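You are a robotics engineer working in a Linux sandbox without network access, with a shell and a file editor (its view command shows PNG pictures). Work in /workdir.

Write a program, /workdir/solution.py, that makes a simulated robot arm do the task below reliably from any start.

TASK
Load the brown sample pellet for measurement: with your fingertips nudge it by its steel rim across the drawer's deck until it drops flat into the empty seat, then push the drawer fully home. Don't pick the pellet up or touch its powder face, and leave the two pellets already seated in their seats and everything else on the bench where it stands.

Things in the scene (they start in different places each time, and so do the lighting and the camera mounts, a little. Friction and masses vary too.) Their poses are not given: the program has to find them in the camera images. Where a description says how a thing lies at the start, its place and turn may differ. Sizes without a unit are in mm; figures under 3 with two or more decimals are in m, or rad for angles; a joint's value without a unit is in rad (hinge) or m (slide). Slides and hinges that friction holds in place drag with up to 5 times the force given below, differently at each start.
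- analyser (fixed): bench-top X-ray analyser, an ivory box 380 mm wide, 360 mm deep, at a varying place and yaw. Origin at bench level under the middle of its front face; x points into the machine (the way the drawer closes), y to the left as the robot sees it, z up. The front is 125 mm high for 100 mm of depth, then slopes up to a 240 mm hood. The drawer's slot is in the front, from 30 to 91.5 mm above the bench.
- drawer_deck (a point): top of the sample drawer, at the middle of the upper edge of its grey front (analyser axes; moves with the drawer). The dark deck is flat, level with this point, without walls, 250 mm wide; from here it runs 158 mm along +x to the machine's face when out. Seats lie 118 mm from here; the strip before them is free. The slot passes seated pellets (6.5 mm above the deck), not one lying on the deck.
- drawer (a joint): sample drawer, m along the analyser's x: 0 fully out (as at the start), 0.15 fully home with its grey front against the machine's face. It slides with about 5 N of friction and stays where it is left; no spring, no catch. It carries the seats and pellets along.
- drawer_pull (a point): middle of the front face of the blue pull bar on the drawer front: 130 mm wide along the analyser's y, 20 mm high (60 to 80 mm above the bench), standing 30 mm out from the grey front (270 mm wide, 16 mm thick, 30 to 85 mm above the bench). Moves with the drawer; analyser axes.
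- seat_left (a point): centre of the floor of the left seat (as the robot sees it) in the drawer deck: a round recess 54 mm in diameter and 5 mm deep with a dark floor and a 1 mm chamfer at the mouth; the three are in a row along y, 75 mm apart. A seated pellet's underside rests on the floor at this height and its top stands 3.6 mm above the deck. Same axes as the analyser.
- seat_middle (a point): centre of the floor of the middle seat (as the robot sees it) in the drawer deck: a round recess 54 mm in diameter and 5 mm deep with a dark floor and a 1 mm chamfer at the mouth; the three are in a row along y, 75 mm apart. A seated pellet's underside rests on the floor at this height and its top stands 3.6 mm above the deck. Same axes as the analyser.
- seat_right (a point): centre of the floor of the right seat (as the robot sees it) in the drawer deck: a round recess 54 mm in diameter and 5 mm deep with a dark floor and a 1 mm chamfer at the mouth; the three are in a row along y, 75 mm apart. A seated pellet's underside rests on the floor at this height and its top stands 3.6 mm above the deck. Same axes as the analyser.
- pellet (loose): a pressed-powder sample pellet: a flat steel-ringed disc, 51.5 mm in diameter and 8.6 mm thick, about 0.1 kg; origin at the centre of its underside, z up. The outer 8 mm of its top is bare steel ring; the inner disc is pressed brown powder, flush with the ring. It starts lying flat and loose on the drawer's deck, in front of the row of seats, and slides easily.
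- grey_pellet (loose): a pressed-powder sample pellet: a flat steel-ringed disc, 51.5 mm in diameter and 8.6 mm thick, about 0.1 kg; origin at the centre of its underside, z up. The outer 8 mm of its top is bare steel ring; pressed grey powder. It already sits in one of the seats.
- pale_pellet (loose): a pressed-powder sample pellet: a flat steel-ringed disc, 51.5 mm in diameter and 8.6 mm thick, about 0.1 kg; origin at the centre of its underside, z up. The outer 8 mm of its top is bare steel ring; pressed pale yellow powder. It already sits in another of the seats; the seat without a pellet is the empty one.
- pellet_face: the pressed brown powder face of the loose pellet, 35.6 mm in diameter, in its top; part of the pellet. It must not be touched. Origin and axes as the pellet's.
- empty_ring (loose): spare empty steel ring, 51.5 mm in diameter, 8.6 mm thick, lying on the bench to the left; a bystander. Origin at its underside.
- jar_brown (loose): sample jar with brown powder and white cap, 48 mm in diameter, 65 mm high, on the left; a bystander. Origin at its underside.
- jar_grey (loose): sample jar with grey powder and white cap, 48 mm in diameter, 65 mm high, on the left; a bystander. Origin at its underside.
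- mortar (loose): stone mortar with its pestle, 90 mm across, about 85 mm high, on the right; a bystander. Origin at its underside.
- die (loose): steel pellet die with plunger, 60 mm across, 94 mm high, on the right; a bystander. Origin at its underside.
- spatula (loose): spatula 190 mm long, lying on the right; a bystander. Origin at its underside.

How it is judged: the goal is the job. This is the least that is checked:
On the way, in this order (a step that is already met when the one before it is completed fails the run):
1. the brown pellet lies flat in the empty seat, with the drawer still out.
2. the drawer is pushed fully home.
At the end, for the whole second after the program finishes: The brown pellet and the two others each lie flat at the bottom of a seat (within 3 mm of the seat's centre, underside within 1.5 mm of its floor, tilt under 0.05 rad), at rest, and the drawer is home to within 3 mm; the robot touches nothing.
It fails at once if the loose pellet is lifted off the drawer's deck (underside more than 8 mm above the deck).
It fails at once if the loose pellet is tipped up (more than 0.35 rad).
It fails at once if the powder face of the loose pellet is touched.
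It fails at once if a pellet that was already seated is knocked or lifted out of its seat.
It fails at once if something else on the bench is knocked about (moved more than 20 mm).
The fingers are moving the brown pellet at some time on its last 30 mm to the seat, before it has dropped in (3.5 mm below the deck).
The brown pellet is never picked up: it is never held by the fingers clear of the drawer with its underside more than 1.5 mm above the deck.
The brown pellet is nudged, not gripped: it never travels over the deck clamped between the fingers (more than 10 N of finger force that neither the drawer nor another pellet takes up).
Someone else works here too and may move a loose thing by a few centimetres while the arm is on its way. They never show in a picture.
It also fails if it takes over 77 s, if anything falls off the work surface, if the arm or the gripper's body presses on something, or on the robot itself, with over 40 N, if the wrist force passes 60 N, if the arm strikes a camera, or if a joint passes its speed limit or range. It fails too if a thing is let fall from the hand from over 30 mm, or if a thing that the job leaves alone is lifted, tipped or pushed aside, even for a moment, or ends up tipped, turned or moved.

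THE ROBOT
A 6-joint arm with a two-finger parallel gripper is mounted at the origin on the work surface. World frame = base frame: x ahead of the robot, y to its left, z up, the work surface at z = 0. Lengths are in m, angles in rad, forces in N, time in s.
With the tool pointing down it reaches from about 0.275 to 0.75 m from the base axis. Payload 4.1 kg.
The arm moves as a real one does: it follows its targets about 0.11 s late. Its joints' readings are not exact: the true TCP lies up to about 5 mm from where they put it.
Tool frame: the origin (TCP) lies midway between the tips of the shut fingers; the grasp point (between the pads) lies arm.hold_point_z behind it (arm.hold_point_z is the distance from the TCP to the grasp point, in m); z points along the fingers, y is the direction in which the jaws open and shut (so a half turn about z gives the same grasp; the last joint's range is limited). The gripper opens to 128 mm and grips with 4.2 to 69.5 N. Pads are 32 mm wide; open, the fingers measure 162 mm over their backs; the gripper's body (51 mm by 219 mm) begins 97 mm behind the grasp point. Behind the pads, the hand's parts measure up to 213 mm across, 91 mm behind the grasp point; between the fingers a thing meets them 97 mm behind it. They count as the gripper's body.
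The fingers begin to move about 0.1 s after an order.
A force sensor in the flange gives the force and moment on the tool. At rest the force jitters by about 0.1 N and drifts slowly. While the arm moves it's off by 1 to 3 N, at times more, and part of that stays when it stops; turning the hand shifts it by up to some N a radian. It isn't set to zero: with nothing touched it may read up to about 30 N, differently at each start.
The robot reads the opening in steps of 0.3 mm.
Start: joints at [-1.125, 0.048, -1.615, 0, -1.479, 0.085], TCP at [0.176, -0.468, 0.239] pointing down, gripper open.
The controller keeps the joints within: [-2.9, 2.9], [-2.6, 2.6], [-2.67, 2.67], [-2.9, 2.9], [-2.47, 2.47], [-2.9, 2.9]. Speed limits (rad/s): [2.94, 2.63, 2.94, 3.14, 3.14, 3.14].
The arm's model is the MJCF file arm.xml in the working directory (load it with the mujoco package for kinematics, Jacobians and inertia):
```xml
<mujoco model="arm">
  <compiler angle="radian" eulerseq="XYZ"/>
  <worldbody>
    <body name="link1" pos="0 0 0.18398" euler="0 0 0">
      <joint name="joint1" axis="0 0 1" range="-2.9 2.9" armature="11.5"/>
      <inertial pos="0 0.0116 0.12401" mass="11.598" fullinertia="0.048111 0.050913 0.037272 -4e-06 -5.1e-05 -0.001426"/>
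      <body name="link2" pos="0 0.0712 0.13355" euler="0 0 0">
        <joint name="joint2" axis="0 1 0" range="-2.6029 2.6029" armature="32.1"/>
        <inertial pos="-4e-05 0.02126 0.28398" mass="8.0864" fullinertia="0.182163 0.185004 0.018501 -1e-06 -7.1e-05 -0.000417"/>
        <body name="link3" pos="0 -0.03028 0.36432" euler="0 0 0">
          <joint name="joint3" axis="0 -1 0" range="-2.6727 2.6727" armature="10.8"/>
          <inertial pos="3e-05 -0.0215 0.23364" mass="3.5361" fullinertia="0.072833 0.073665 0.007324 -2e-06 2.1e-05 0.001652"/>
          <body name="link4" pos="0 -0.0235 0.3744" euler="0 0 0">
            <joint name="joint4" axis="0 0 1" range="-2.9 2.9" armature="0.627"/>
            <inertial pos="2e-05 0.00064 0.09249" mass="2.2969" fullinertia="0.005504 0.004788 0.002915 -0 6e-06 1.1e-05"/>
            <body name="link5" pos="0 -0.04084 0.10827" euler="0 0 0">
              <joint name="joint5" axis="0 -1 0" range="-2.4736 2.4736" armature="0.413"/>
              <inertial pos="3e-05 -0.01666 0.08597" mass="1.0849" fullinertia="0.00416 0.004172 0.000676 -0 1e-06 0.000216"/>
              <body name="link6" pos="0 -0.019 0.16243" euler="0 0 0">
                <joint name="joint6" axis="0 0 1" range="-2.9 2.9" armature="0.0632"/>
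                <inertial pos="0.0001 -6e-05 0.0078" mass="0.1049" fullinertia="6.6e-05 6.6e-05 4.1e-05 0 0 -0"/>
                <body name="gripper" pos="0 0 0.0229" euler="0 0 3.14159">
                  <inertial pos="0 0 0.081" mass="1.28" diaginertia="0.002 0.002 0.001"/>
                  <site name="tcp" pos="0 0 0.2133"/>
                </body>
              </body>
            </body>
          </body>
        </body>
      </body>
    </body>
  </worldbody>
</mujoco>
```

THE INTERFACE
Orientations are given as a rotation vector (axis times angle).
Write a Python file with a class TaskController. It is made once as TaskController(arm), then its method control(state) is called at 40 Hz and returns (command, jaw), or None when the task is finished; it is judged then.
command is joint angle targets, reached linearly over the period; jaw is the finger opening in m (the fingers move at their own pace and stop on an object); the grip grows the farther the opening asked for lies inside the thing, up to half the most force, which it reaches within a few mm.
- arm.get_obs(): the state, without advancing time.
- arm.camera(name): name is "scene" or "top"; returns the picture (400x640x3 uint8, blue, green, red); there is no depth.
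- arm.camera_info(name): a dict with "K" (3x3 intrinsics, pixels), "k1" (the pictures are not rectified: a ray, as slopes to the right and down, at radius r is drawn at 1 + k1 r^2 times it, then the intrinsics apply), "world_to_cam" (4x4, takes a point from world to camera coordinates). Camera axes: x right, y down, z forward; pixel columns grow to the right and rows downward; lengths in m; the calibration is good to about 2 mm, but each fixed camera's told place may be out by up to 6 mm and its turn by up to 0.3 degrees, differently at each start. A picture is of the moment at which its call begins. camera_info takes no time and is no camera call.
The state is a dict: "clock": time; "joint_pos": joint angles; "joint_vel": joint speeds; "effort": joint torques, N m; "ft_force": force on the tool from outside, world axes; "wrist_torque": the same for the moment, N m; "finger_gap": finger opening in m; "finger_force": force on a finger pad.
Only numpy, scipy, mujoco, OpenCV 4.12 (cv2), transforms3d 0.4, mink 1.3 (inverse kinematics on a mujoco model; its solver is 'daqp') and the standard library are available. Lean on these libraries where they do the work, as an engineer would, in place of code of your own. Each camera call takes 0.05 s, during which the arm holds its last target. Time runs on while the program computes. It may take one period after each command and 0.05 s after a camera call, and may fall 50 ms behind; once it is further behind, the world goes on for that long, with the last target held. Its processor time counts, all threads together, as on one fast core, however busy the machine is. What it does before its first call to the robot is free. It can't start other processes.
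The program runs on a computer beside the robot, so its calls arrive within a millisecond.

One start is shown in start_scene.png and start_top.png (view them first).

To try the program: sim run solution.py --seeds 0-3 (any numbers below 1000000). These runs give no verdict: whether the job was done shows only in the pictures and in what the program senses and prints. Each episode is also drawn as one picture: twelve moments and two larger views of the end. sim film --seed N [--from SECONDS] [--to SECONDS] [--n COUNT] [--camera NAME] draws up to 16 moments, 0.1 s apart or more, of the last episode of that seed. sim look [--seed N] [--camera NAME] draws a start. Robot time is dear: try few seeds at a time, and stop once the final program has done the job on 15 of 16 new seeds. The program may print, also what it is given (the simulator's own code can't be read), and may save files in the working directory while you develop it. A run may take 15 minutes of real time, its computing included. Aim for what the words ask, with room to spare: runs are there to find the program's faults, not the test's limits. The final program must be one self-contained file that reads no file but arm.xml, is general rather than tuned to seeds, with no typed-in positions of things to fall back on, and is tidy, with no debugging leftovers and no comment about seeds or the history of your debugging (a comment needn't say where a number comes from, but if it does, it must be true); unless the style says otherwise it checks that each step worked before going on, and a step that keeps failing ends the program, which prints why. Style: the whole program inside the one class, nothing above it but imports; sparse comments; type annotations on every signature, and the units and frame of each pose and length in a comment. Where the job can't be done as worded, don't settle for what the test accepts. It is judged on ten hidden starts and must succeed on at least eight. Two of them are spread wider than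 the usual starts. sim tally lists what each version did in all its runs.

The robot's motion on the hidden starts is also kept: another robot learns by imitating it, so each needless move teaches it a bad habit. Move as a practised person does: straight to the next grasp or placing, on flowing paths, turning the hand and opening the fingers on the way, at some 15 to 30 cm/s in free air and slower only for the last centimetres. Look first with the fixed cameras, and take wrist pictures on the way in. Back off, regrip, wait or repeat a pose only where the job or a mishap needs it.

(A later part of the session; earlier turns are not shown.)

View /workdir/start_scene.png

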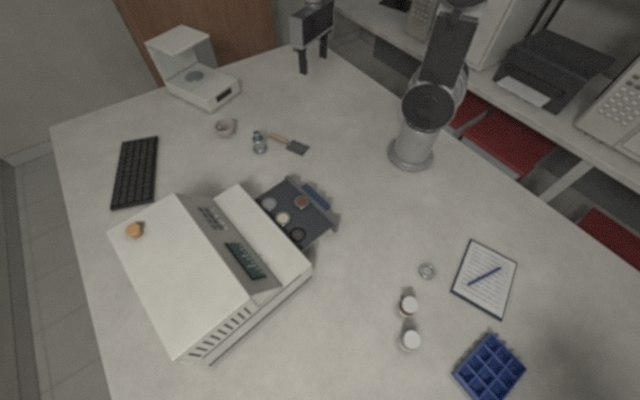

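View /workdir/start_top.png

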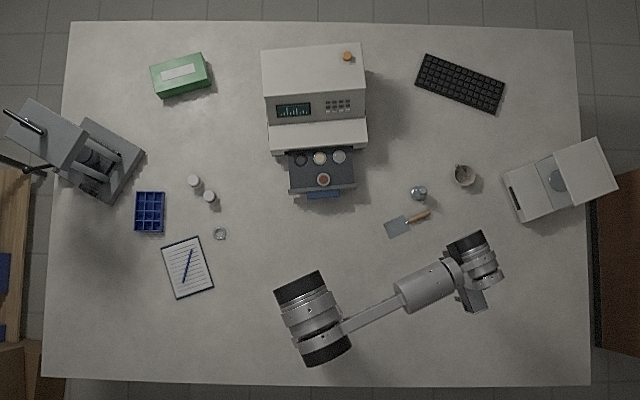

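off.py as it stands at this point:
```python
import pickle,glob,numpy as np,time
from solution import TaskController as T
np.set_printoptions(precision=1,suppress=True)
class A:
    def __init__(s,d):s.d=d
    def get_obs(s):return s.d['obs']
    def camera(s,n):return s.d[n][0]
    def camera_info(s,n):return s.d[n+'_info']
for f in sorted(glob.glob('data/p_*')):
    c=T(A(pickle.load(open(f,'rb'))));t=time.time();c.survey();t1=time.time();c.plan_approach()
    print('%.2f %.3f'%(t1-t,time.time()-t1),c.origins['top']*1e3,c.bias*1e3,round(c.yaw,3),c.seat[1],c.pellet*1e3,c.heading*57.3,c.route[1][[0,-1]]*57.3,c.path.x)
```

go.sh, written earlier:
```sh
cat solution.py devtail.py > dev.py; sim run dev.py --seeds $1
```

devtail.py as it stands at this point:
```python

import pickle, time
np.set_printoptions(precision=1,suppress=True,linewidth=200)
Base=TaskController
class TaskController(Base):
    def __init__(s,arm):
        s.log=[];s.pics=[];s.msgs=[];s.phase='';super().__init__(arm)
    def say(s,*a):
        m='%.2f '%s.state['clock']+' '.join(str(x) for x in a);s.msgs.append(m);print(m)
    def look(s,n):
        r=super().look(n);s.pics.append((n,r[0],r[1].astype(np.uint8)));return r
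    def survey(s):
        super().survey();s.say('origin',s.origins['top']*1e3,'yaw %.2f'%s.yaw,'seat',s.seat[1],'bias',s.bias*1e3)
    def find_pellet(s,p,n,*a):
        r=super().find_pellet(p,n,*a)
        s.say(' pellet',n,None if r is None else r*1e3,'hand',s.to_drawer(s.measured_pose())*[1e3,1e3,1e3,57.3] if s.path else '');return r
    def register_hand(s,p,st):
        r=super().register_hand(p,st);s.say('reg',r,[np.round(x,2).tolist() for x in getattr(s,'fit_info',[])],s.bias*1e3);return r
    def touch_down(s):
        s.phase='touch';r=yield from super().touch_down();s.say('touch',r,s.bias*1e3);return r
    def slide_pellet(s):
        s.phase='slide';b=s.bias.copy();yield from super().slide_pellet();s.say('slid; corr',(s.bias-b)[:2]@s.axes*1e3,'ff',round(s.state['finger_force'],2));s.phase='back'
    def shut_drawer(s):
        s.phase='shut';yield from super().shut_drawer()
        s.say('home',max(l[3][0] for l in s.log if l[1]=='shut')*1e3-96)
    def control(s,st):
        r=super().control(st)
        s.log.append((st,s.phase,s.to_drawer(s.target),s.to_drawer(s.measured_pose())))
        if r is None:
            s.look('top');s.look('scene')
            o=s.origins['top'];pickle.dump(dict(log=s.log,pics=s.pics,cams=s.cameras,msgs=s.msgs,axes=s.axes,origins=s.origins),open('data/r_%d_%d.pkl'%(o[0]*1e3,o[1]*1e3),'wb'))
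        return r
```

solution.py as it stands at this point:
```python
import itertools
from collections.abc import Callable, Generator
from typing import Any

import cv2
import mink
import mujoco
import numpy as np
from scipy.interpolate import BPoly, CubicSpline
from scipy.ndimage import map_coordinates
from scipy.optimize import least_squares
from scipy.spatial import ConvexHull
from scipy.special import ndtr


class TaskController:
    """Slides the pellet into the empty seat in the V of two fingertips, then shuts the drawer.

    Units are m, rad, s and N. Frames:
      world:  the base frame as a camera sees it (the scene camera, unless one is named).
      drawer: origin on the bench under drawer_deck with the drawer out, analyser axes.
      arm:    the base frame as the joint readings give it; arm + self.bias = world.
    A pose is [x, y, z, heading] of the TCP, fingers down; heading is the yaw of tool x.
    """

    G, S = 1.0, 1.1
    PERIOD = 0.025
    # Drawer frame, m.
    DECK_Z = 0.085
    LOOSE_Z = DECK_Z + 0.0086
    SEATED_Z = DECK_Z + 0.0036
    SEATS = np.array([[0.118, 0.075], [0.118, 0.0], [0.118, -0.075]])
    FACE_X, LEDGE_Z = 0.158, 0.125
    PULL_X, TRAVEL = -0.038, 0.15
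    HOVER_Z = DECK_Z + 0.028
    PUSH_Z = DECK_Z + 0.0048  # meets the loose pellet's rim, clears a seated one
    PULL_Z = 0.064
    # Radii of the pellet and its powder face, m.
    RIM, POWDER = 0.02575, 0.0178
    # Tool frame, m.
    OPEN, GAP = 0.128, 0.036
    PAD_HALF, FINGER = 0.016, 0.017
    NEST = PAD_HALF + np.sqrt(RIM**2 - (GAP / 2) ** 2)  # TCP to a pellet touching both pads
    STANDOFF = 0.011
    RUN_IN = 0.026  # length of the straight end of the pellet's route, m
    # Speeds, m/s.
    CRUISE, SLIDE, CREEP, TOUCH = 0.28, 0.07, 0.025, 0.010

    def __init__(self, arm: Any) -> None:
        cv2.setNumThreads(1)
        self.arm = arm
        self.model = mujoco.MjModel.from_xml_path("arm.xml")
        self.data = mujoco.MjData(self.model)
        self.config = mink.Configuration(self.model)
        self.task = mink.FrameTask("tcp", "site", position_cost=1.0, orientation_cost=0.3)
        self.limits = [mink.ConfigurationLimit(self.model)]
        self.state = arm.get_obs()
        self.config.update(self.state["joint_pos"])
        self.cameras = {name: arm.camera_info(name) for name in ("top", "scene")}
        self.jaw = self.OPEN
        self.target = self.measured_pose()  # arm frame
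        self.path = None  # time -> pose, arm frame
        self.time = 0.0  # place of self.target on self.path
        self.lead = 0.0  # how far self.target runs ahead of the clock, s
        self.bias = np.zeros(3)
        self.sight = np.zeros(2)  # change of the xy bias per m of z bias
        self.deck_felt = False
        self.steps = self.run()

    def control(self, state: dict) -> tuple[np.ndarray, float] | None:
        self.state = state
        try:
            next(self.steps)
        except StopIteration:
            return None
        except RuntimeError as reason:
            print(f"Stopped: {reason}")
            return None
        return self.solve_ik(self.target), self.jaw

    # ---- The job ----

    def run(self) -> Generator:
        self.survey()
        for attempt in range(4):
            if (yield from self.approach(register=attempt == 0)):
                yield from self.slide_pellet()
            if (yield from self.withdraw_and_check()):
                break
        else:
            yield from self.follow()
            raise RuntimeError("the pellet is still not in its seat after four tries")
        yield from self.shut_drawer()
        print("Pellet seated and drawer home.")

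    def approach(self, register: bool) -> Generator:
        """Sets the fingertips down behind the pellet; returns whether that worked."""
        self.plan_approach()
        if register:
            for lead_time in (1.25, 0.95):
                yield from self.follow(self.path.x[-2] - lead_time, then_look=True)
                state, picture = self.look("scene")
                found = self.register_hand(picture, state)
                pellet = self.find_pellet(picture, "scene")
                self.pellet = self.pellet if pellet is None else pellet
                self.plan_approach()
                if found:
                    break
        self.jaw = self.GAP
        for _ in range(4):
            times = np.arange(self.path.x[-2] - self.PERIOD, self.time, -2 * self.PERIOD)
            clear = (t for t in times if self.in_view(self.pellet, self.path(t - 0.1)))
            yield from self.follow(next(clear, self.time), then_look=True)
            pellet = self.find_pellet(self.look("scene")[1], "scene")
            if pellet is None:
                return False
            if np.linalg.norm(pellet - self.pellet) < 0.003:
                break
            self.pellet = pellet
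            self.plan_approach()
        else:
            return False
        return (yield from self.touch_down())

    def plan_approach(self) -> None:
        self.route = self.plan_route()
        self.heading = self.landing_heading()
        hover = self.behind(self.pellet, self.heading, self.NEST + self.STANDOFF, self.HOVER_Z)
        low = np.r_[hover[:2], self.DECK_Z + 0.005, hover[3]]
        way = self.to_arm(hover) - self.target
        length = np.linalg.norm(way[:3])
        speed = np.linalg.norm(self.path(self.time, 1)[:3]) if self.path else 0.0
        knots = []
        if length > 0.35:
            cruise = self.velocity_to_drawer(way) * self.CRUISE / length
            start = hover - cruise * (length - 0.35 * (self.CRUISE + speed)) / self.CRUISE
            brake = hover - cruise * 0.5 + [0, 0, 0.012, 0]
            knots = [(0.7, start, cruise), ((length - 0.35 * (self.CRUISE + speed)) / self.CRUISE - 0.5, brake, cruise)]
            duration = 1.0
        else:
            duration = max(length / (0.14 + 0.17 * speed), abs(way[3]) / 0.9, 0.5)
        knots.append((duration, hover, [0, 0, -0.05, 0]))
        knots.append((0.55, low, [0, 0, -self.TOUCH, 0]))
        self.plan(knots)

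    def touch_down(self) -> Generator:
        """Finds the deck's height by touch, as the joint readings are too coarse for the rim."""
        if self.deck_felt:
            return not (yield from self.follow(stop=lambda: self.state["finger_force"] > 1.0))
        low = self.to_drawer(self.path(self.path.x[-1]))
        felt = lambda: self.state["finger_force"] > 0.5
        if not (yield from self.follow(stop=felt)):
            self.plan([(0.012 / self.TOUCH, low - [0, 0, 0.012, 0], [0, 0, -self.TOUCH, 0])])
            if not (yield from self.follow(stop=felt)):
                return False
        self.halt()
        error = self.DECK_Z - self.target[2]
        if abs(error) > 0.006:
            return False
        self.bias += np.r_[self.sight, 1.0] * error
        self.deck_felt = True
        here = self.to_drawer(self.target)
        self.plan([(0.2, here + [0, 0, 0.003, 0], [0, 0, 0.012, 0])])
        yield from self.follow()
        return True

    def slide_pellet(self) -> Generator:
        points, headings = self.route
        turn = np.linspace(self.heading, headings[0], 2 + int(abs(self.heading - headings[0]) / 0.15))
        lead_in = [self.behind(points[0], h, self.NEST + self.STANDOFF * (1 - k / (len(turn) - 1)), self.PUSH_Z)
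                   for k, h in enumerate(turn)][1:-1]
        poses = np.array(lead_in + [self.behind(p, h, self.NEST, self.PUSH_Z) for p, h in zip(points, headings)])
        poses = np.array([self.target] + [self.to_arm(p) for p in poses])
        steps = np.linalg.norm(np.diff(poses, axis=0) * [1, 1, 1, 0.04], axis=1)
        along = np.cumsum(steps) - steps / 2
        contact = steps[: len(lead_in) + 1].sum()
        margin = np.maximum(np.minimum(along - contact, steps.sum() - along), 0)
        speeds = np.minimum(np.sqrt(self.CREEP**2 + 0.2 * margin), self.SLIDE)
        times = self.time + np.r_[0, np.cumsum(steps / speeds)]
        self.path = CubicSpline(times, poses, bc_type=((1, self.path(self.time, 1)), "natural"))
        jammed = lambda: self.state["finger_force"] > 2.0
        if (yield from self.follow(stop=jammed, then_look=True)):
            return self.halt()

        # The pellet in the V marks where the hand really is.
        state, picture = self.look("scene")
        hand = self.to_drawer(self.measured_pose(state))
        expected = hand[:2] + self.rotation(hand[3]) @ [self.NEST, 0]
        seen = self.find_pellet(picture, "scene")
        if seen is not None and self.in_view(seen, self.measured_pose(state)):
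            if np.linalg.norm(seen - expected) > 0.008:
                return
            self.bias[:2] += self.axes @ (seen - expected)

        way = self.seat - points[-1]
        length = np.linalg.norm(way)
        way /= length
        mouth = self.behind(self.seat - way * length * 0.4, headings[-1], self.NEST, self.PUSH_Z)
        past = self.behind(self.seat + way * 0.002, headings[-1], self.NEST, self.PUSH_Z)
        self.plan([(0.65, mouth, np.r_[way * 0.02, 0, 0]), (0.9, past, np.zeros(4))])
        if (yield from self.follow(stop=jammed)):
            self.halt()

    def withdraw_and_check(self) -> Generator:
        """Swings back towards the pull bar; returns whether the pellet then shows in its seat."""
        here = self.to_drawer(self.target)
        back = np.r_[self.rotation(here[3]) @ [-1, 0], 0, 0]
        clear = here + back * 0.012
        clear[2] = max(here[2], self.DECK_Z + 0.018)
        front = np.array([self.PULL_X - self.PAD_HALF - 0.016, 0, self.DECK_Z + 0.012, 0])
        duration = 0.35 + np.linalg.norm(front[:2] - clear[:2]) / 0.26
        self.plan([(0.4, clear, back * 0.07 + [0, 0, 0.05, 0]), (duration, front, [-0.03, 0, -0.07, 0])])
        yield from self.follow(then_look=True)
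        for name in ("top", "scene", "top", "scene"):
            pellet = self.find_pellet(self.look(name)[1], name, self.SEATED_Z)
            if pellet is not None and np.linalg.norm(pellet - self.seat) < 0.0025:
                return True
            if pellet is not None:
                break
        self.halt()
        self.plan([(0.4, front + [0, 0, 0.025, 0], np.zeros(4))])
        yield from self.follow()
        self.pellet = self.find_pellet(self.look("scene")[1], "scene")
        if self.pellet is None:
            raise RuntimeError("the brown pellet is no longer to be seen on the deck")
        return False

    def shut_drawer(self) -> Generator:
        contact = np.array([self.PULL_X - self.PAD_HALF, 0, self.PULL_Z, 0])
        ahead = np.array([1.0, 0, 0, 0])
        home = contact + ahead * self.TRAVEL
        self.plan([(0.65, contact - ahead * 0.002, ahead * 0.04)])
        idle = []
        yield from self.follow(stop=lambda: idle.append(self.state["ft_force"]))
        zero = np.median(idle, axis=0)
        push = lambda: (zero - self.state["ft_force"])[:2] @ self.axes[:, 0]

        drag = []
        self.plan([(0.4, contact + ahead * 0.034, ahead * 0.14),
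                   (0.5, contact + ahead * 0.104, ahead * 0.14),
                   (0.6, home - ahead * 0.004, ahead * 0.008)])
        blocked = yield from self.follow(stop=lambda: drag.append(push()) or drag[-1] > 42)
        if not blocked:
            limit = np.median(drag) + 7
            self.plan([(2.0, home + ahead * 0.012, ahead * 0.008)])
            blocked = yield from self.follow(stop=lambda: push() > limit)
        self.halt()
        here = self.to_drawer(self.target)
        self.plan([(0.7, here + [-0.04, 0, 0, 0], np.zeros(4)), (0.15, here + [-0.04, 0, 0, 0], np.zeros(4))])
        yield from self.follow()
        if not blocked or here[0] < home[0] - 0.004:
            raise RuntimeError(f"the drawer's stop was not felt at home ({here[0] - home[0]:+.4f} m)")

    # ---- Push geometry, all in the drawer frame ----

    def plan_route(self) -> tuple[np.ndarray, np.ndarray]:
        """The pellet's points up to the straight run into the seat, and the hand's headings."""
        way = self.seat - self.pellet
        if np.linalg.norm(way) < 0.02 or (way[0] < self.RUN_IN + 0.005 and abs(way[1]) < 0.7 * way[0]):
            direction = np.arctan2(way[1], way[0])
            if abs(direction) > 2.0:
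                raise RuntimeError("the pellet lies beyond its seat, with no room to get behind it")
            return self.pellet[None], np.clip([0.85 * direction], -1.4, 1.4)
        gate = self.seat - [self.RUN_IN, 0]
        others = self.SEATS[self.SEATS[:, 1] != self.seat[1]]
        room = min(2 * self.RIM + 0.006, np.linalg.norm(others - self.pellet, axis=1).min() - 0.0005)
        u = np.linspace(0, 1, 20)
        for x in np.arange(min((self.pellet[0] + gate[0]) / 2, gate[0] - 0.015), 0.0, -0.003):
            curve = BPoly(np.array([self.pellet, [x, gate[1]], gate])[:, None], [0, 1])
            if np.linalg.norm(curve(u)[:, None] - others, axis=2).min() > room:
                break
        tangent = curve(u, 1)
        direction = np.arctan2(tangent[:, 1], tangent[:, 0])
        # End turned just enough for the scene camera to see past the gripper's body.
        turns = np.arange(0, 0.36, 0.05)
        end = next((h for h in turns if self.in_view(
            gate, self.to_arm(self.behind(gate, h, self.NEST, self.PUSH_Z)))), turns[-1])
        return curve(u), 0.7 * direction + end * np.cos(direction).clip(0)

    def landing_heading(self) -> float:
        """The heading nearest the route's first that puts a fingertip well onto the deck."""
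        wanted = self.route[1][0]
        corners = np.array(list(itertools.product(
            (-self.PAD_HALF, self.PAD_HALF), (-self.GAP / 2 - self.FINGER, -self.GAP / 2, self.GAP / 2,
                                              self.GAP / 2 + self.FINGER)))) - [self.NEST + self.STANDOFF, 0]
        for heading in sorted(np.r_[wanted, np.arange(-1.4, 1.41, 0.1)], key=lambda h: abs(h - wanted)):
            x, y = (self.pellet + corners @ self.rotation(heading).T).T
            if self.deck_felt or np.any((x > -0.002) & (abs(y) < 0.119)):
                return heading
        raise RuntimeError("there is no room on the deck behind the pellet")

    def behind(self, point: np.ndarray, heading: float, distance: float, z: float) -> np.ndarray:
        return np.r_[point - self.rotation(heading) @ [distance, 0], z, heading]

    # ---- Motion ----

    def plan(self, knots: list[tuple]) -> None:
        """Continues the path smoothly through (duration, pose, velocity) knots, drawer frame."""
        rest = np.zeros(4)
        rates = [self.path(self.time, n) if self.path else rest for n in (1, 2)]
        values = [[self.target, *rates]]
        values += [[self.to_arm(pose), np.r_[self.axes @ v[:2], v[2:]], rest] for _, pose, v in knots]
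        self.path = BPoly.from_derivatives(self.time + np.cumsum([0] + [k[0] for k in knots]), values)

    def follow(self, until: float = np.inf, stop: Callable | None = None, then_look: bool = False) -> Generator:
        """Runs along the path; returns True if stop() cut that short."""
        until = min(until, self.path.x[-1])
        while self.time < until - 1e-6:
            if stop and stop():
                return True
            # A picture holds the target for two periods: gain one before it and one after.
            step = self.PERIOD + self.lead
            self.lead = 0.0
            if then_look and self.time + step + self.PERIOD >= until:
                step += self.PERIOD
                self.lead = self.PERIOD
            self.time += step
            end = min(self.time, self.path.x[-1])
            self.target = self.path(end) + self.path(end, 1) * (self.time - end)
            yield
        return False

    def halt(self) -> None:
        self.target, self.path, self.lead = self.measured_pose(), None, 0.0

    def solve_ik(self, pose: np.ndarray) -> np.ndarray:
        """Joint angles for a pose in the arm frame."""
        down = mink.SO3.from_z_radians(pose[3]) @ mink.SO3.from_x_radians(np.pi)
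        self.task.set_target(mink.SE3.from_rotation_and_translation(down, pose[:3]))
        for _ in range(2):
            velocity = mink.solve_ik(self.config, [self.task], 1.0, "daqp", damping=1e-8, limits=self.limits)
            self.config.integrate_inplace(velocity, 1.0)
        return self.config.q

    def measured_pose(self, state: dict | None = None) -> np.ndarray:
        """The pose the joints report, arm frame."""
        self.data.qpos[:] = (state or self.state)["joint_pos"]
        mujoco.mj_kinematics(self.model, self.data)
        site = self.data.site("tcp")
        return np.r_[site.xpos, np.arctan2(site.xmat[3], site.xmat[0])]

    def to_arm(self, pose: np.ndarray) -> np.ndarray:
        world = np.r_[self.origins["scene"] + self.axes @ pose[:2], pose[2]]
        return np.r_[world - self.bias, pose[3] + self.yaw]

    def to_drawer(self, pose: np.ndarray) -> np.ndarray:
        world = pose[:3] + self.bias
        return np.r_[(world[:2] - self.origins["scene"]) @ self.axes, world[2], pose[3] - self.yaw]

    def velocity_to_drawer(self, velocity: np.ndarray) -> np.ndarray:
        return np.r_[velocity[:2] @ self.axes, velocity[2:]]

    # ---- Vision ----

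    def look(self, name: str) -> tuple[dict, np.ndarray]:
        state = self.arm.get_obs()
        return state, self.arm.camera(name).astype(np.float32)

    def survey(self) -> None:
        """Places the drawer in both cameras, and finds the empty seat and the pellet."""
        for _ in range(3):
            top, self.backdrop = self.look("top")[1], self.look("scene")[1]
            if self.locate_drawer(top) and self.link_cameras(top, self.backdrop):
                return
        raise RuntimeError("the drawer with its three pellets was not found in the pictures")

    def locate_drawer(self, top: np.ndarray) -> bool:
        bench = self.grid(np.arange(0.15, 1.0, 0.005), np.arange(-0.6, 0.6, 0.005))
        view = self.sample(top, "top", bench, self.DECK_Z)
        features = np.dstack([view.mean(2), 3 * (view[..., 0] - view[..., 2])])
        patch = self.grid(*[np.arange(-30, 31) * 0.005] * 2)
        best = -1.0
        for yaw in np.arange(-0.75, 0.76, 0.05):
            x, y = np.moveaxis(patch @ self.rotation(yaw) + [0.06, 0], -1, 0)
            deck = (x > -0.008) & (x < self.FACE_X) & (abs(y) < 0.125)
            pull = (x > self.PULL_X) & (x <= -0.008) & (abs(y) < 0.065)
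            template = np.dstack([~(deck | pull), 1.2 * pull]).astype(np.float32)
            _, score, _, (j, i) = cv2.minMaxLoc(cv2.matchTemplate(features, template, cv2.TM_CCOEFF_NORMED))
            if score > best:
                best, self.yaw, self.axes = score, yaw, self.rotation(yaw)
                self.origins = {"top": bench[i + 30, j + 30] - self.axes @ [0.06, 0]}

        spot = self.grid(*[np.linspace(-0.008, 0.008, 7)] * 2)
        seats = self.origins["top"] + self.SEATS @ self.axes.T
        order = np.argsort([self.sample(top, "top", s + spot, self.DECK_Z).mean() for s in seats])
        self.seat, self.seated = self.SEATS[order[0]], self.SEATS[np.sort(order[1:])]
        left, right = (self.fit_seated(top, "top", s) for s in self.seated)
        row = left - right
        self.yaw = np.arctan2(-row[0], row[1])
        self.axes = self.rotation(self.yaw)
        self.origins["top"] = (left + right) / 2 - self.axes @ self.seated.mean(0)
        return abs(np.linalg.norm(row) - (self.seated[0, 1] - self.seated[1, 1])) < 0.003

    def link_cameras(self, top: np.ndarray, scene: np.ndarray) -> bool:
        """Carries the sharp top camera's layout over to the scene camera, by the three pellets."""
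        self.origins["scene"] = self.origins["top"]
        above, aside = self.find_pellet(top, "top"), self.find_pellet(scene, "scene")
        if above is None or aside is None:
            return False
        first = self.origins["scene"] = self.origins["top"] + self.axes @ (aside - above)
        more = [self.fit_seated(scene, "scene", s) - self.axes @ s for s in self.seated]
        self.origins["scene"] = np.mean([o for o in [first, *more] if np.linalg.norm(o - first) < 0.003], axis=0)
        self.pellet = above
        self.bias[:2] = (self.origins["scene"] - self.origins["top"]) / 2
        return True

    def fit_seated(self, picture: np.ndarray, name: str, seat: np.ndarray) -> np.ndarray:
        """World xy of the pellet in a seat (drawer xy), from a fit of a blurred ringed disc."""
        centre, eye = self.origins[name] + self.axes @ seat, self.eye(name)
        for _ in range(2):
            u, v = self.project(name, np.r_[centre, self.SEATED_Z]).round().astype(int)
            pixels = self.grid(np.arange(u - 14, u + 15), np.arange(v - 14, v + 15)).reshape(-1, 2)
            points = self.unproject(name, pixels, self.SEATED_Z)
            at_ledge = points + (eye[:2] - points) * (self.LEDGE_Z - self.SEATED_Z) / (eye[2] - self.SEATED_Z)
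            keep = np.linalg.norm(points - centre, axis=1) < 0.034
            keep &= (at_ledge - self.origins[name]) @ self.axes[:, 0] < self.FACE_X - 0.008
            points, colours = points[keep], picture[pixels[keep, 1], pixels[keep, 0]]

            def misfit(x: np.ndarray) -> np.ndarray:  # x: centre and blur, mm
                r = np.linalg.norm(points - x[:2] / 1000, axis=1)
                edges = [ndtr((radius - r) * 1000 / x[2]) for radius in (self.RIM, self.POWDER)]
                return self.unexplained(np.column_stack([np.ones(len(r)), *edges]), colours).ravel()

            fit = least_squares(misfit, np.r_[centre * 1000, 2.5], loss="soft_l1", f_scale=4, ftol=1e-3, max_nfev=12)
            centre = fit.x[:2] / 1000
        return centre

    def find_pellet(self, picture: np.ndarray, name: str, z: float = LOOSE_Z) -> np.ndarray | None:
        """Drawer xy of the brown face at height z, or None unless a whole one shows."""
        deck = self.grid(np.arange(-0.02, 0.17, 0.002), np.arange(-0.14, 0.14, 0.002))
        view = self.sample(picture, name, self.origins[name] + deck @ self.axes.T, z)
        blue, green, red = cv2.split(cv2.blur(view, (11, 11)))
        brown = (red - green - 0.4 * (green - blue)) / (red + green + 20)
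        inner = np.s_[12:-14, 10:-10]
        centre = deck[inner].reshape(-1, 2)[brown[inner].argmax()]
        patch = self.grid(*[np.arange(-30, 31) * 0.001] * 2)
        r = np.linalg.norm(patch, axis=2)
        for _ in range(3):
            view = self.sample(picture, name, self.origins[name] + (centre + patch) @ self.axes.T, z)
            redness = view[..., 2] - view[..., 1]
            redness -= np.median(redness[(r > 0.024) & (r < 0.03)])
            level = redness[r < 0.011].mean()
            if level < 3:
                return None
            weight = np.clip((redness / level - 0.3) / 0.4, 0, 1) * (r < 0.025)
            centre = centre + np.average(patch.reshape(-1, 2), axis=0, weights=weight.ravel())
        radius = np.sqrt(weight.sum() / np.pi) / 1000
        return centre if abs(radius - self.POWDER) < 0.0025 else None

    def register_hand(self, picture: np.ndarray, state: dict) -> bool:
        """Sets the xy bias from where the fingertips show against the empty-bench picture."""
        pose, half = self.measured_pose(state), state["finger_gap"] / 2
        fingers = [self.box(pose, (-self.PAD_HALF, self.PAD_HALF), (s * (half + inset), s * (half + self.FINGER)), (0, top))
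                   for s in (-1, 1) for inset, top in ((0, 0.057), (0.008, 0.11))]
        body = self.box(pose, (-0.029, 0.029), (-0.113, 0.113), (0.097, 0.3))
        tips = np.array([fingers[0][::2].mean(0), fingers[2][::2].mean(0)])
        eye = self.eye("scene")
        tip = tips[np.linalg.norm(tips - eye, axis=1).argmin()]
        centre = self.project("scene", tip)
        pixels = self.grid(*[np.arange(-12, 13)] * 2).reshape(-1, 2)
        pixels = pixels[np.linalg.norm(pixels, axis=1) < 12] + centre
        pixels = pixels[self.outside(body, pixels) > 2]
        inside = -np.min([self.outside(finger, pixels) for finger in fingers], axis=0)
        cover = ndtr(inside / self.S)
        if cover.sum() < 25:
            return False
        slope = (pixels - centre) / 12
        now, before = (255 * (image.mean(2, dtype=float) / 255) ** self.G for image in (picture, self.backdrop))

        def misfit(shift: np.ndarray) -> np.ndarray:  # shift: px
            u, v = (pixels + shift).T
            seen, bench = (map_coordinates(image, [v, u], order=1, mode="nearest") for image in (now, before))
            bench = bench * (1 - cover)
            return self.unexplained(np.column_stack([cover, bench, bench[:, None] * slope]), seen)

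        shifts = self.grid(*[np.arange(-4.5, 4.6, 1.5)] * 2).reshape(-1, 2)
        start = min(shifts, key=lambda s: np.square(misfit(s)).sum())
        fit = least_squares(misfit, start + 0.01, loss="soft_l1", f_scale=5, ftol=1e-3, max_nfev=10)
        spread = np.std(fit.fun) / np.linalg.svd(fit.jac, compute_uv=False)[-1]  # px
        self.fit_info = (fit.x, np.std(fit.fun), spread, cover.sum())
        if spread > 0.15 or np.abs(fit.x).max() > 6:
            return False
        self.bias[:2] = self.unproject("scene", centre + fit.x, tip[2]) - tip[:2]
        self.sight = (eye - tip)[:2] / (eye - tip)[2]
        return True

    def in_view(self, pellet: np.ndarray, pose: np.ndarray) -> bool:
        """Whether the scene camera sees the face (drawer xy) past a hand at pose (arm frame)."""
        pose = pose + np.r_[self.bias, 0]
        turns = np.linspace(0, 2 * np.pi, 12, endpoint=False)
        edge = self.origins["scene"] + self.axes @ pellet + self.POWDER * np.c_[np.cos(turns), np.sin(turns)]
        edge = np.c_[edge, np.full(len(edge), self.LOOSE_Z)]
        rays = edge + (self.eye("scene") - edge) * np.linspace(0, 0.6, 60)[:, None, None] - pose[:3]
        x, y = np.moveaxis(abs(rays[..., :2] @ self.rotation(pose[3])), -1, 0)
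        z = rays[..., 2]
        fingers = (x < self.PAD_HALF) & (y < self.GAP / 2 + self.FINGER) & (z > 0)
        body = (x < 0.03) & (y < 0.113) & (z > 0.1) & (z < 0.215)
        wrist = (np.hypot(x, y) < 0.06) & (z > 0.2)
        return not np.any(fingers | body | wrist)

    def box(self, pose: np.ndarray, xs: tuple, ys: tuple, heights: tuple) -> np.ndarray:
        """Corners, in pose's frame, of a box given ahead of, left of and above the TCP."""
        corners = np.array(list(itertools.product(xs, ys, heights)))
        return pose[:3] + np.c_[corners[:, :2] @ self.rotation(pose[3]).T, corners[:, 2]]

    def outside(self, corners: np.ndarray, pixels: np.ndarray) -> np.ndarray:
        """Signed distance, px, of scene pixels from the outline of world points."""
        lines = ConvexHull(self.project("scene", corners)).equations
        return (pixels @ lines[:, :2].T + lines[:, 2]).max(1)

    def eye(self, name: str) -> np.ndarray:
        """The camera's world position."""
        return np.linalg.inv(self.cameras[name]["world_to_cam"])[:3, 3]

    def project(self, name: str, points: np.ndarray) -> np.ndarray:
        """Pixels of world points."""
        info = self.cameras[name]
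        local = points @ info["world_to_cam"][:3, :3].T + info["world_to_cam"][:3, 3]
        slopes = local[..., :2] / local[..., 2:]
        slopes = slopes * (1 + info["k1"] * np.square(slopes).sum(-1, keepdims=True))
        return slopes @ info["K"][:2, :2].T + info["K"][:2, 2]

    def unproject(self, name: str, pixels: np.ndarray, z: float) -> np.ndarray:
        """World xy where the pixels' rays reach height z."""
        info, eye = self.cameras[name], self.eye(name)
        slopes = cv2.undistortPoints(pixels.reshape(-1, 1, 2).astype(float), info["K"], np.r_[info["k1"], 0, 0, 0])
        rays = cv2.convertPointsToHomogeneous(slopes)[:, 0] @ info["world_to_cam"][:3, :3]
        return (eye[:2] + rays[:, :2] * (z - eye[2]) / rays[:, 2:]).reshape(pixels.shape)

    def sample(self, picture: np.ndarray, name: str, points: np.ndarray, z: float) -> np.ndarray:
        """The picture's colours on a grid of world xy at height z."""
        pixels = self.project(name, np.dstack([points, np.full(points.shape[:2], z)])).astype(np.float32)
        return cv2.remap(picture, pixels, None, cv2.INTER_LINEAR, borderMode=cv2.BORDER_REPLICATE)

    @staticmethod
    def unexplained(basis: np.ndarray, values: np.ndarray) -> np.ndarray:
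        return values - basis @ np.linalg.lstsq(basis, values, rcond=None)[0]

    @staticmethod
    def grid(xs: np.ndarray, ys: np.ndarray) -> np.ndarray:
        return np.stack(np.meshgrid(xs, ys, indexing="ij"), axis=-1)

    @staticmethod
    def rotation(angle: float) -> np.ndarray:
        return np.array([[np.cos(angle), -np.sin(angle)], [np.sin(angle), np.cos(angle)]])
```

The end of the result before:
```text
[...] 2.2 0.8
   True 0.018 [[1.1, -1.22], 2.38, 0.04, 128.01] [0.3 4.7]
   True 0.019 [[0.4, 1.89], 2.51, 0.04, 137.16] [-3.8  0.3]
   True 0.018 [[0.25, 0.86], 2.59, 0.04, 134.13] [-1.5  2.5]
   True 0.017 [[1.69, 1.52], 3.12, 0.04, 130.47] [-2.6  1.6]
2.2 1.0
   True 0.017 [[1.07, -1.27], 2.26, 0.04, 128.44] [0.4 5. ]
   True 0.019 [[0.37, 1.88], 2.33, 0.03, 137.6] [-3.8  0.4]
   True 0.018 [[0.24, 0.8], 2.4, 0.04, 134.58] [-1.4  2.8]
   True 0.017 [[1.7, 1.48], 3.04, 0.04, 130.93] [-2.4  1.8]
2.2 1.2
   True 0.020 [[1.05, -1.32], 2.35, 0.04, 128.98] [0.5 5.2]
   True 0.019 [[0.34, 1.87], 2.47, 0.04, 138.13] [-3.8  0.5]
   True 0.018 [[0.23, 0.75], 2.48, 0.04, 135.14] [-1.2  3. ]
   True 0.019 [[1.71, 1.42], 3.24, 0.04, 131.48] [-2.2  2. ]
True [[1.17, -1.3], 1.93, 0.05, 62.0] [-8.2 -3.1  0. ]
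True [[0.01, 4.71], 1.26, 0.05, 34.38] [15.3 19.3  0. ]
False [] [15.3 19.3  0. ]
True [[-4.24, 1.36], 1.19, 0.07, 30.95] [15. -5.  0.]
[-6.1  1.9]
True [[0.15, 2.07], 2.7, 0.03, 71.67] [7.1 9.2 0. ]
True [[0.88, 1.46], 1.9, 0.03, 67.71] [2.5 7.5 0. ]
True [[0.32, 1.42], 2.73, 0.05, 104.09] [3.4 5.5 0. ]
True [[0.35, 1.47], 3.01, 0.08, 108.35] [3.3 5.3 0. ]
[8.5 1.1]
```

```bash
cd /workdir; cat > ed.py <<'E'
s=open('solution.py').read()
def between(a,b,new):
    global s
    i=s.index(a);j=s.index(b,i);s=s[:i]+new+s[j:]
def rep(a,b):
    global s
    assert s.count(a)==1,a;s=s.replace(a,b)
rep("    G, S = 1.0, 1.1\n","")
rep("** self.G","** 2.2");rep("inside / self.S","inside")
between("    def run(self)","    def approach",'''    def run(self) -> Generator:
        self.survey()
        for attempt in range(4):
            landed = yield from self.approach(register=attempt == 0)
            dropped = landed and (yield from self.slide_pellet())
            if (yield from self.withdraw_and_check(dropped)):
                break
        else:
            raise RuntimeError("the pellet is still not in its seat after four tries")
        yield from self.shut_drawer()
        print("Pellet seated and drawer home.")

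''')
between("    def plan_approach","    # ---- Push geometry",'''    def plan_approach(self) -> None:
        """Plans the way to a hover behind the pellet (the last knot but one) and on down."""
        self.route = self.plan_route()
        self.heading = self.landing_heading()
        hover = self.behind(self.pellet, self.heading, self.NEST + self.STANDOFF, self.HOVER_Z)
        way = hover - self.to_drawer(self.target)
        length = np.linalg.norm(way[:3])
        if self.path is None:
            cruise = way * self.CRUISE / length
            span = max(length / self.CRUISE - 0.85, 0.1)
            brake = hover - cruise * 0.5 + [0, 0, 0.012, 0]
            knots = [(0.7, brake - cruise * span, cruise), (span, brake, cruise)]
            duration = 1.0
        else:
            knots = []
            speed = np.linalg.norm(self.path(self.time, 1)[:3])
            duration = max(length / (0.14 + 0.17 * speed), abs(way[3]) / 0.9, 0.5)
        z, sink = (self.PUSH_Z, 0.0) if self.deck_felt else (self.DECK_Z + 0.007, self.TOUCH)
        knots.append((duration, hover, [0, 0, -0.05, 0]))
        knots.append((0.55 if sink else 0.8, np.r_[hover[:2], z, hover[3]], [0, 0, -sink, 0]))
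        self.plan(knots)

    def touch_down(self) -> Generator:
        """Finds the deck's height by touch, as the joint readings are too coarse for the rim."""
        felt = yield from self.follow(stop=self.touching)
        if self.deck_felt:
            return not felt
        if not felt:
            lowest = self.to_drawer(self.target) - [0, 0, 0.013, 0]
            self.plan([(0.013 / self.TOUCH, lowest, [0, 0, -self.TOUCH, 0])])
            felt = yield from self.follow(stop=self.touching)
        self.halt()
        error = self.DECK_Z - self.target[2]
        if not felt or abs(error) > 0.007:
            return False
        self.bias += np.r_[self.sight, 1.0] * error
        self.deck_felt = True
        self.plan([(0.2, self.to_drawer(self.target) + [0, 0, 0.003, 0], [0, 0, 0.012, 0])])
        yield from self.follow()
        return True

    def slide_pellet(self) -> Generator:
        """Pushes the pellet along its route; returns whether it fell away from the pads at the seat."""
        points, headings = self.route
        self.plan_slide()
        long_route = len(points) > 1
        if (yield from self.follow(stop=self.jammed, then_look=long_route)):
            self.halt()
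            return False
        if long_route and not self.register_pellet(*self.look("scene")):
            return False

        length = np.linalg.norm(self.seat - points[-1])
        way = (self.seat - points[-1]) / length
        stages = [(-0.011, 0.02)] if length > 0.02 else []  # the pellet starts to tip about here
        stages.append((0.004, 0.012))
        knots, start = [], -length
        for offset, speed in stages:
            pose = self.behind(self.seat + way * offset, headings[-1], self.NEST, self.PUSH_Z)
            knots.append(((offset - start) / (speed + 0.004), pose, np.r_[way * speed, 0, 0]))
            start = offset
        self.plan(knots)
        free = 0
        for _ in self.follow():
            yield
            if self.jammed():
                self.halt()
                break
            free = free + 1 if self.state["finger_force"] < 0.01 else 0
            if free >= 4 and (self.nest(self.state) - self.seat) @ way > -0.0005:
                return True
        return False

    def plan_slide(self) -> None:
        points, headings = self.route
        turn = np.linspace(self.heading, headings[0], 2 + int(abs(self.heading - headings[0]) / 0.15))
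        reach = np.linspace(self.NEST + self.STANDOFF, self.NEST, len(turn))
        lead_in = [self.behind(points[0], h, r, self.PUSH_Z) for h, r in zip(turn[1:-1], reach[1:-1])]
        pushing = [self.behind(p, h, self.NEST, self.PUSH_Z) for p, h in zip(points, headings)]
        poses = np.array([self.target] + [self.to_arm(pose) for pose in lead_in + pushing])
        steps = np.linalg.norm(np.diff(poses, axis=0) * [1, 1, 1, 0.05], axis=1)
        along = np.cumsum(steps) - steps / 2
        margin = np.minimum(along - steps[: len(lead_in) + 1].sum(), steps.sum() - along).clip(0)
        speeds = np.minimum(np.sqrt(self.CREEP**2 + 0.25 * margin), self.SLIDE)
        times = self.time + np.r_[0, np.cumsum(steps / speeds)]
        way = self.axes @ (self.seat - points[-1])
        last = np.r_[way * self.CREEP / np.linalg.norm(way), 0, 0]
        self.path = CubicSpline(times, poses, bc_type=((1, self.path(self.time, 1)), (1, last)))

    def withdraw_and_check(self, dropped: bool) -> Generator:
        """Swings back towards the pull bar; returns whether the pellet then shows in its seat."""
        here = self.to_drawer(self.target)
        back = np.r_[self.rotation(here[3]) @ [-1, 0], 0, 0]
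        clear = here + back * 0.012
        clear[2] = max(here[2], self.DECK_Z + 0.018)
        front = np.array([self.PULL_X - self.PAD_HALF - 0.016, 0, self.DECK_Z + 0.014, 0])
        duration = max(0.35 + np.linalg.norm(front[:2] - clear[:2]) / 0.26, abs(here[3]))
        self.plan([(0.45, clear, back * 0.07 + [0, 0, 0.05, 0]), (duration, front, [-0.03, 0, -0.07, 0])])
        yield from self.follow(then_look=True)
        for name in ("top", "scene"):
            picture = self.look(name)[1]
            pellet = self.find_pellet(picture, name, self.SEATED_Z)
            if pellet is not None:
                break
        else:
            raise RuntimeError("the brown pellet is no longer to be seen on the deck")
        miss = np.linalg.norm(pellet - self.seat)
        if miss < (0.003 if dropped else 0.0012):
            return True
        loose = self.find_pellet(picture, name) if miss > 0.011 else None
        self.pellet = pellet if loose is None else loose
        self.plan([(0.5, np.r_[front[:2], self.HOVER_Z, 0], [0.03, 0, 0.03, 0])])
        yield from self.follow()
        return False

    def shut_drawer(self) -> Generator:
        ahead = np.array([1.0, 0, 0, 0])
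        bar = np.array([self.PULL_X - self.PAD_HALF, 0, self.PULL_Z, 0])
        self.plan([(0.65, bar - ahead * 0.002, ahead * 0.04), (0.5, bar + ahead * 0.018, ahead * 0.04)])
        forces = []  # along the drawer, N
        for _ in self.follow():
            yield
            if self.touching():
                break
            forces.append(self.push_force())
        else:
            raise RuntimeError("the pull bar was not felt where it was seen")
        idle = np.median(forces[-10:])
        home = np.r_[self.to_drawer(self.measured_pose())[0] + self.TRAVEL, bar[1:]]

        def left() -> float:
            return home[0] - self.to_drawer(self.measured_pose())[0]

        self.plan([(0.35, self.to_drawer(self.target) + ahead * 0.032, ahead * 0.14),
                   (0.5, home - ahead * 0.042, ahead * 0.14),
                   (0.55, home - ahead * 0.001, ahead * 0.012),
                   (1.5, home + ahead * 0.017, ahead * 0.012)])
        forces, shut = [], False
        for _ in self.follow():
            yield
            force = self.push_force() - idle
            if left() > 0.004:
                forces.append(force)
            else:
                shut = force > np.median(forces) + 6
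            if shut or force > 42:
                break
        short = left()
        self.halt()
        away = self.to_drawer(self.target) - ahead * 0.03
        self.plan([(0.6, away, np.zeros(4)), (0.15, away, np.zeros(4))])
        yield from self.follow()
        if not shut:
            raise RuntimeError(f"the drawer did not reach its stop ({short * 1000:.0f} mm left)")

    def touching(self) -> bool:
        return self.state["finger_force"] > 0.5

    def jammed(self) -> bool:
        return self.state["finger_force"] > 2.0

    def push_force(self) -> float:
        return -self.state["ft_force"][:2] @ self.axes[:, 0]

''')
rep("np.array([self.pellet, [x, gate[1]], gate])","np.array([self.pellet, [x, gate[1]], [(x + gate[0]) / 2, gate[1]], gate])")
rep("u = np.linspace(0, 1, 20)","u = np.linspace(0, 1, 24)")
rep("np.clip([0.85 * direction], -1.4, 1.4)","np.clip([0.85 * direction], -1.3, 1.3)")
rep('''        end = next((h for h in turns if self.in_view(
            gate, self.to_arm(self.behind(gate, h, self.NEST, self.PUSH_Z)))), turns[-1])
''','''        poses = [self.to_arm(self.behind(gate, h, self.NEST - 0.002, self.PUSH_Z)) for h in turns]
        end = next((h for h, pose in zip(turns, poses) if self.in_view(gate, pose)), turns[-1])
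''')
rep("(y < self.GAP / 2 + self.FINGER) & (z > 0)","(y > self.GAP / 2) & (y < self.GAP / 2 + self.FINGER) & (z > 0)")
rep('''    def behind(self''','''    def nest(self, state: dict) -> np.ndarray:
        """Where a pellet touching both pads has its centre."""
        hand = self.to_drawer(self.measured_pose(state))
        return hand[:2] + self.rotation(hand[3]) @ [self.NEST, 0]

    def behind(self''')
rep('''    def in_view(self''','''    def register_pellet(self, state: dict, picture: np.ndarray) -> bool:
        """Refines the xy bias from the pellet in the V; returns False if it has strayed from there."""
        seen, expected = self.find_pellet(picture, "scene"), self.nest(state)
        if seen is None:
            return not self.in_view(expected, self.measured_pose(state))
        if np.linalg.norm(seen - expected) > 0.010:
            return False
        self.bias[:2] += self.axes @ (seen - expected)
        return True

    def in_view(self''')
between("    def velocity_to_drawer","    # ---- Vision","")
rep("cover.sum() < 25","cover.sum() < 60");rep("spread > 0.15","spread > 0.1")
open('solution.py','w').write(s)
s=open('devtail.py').read()
rep("yield from super().slide_pellet();s.say('slid; corr',","r=yield from super().slide_pellet();s.say('slid',r,'corr',");rep("s.phase='back'","s.phase='back';return r")
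rep("        s.say(' pellet'","        if s.path: s.say(' pellet'")
rep("'bias',s.bias*1e3)","'pellet',s.pellet*1e3,'bias',s.bias*1e3)")
open('devtail.py','w').write(s)
E
python ed.py; OMP_NUM_THREADS=1 python off.py | tail -3; mkdir -p old; mv data/r_* old; sh go.sh 1-8 | grep -v -e drawn -e printed
```

```text
0.12 0.001 [504.9  42.5] [1.8 0.9 0. ] 0.108 -0.075 [ 51.3 -78.2] 6.158747847714626 [6.2 0. ] [0.  0.7 1.9 2.9 3.4]
0.12 0.001 [521.4 -17.9] [ 3.2 -0.5  0. ] -0.183 0.075 [ 31.4 -83.8] 55.9747621525809 [56.   2.9] [0.  0.7 1.6 2.6 3.1]
0.12 0.001 [486.9 -56.2] [1.2 1.1 0. ] -0.141 0.075 [ 30.9 -12.2] 49.48802796352086 [49.5  0. ] [0.  0.7 1.6 2.6 3.2]
seed 1: ran (1.88 s, 0.18 s of it while the program computed)
  peaks (forces smoothed over 0.04 s; joint_speed as a share of its limit): {'wrist_N': 0.03, 'joint_speed': 0.0}
    Stopped: the drawer with its three pellets was not found in the pictures
seed 2: ran (1.88 s, 0.18 s of it while the program computed)
  peaks (forces smoothed over 0.04 s; joint_speed as a share of its limit): {'wrist_N': 0.03, 'joint_speed': 0.0}
    Stopped: the drawer with its three pellets was not found in the pictures
seed 3: ran (1.9 s, 0.2 s of it while the program computed)
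  peaks (forces smoothed over 0.04 s; joint_speed as a share of its limit): {'wrist_N': 0.03, 'joint_speed': 0.0}
    Stopped: the drawer with its three pellets was not found in the pictures
seed 4: ran (1.9 s, 0.2 s of it while the program computed)
  peaks (forces smoothed over 0.04 s; joint_speed as a share of its limit): {'wrist_N': 0.03, 'joint_speed': 0.0}
    Stopped: the drawer with its three pellets was not found in the pictures
seed 5: ran (1.88 s, 0.18 s of it while the program computed)
  peaks (forces smoothed over 0.04 s; joint_speed as a share of its limit): {'wrist_N': 0.03, 'joint_speed': 0.0}
    Stopped: the drawer with its three pellets was not found in the pictures
seed 6: ran (1.88 s, 0.18 s of it while the program computed)
  peaks (forces smoothed over 0.04 s; joint_speed as a share of its limit): {'wrist_N': 0.03, 'joint_speed': 0.0}
    Stopped: the drawer with its three pellets was not found in the pictures
seed 7: ran (1.89 s, 0.19 s of it while the program computed)
  peaks (forces smoothed over 0.04 s; joint_speed as a share of its limit): {'wrist_N': 0.03, 'joint_speed': 0.0}
    Stopped: the drawer with its three pellets was not found in the pictures
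seed 8: ran (1.9 s, 0.2 s of it while the program computed)
  peaks (forces smoothed over 0.04 s; joint_speed as a share of its limit): {'wrist_N': 0.03, 'joint_speed': 0.0}
    Stopped: the drawer with its three pellets was not found in the pictures
8 run
```

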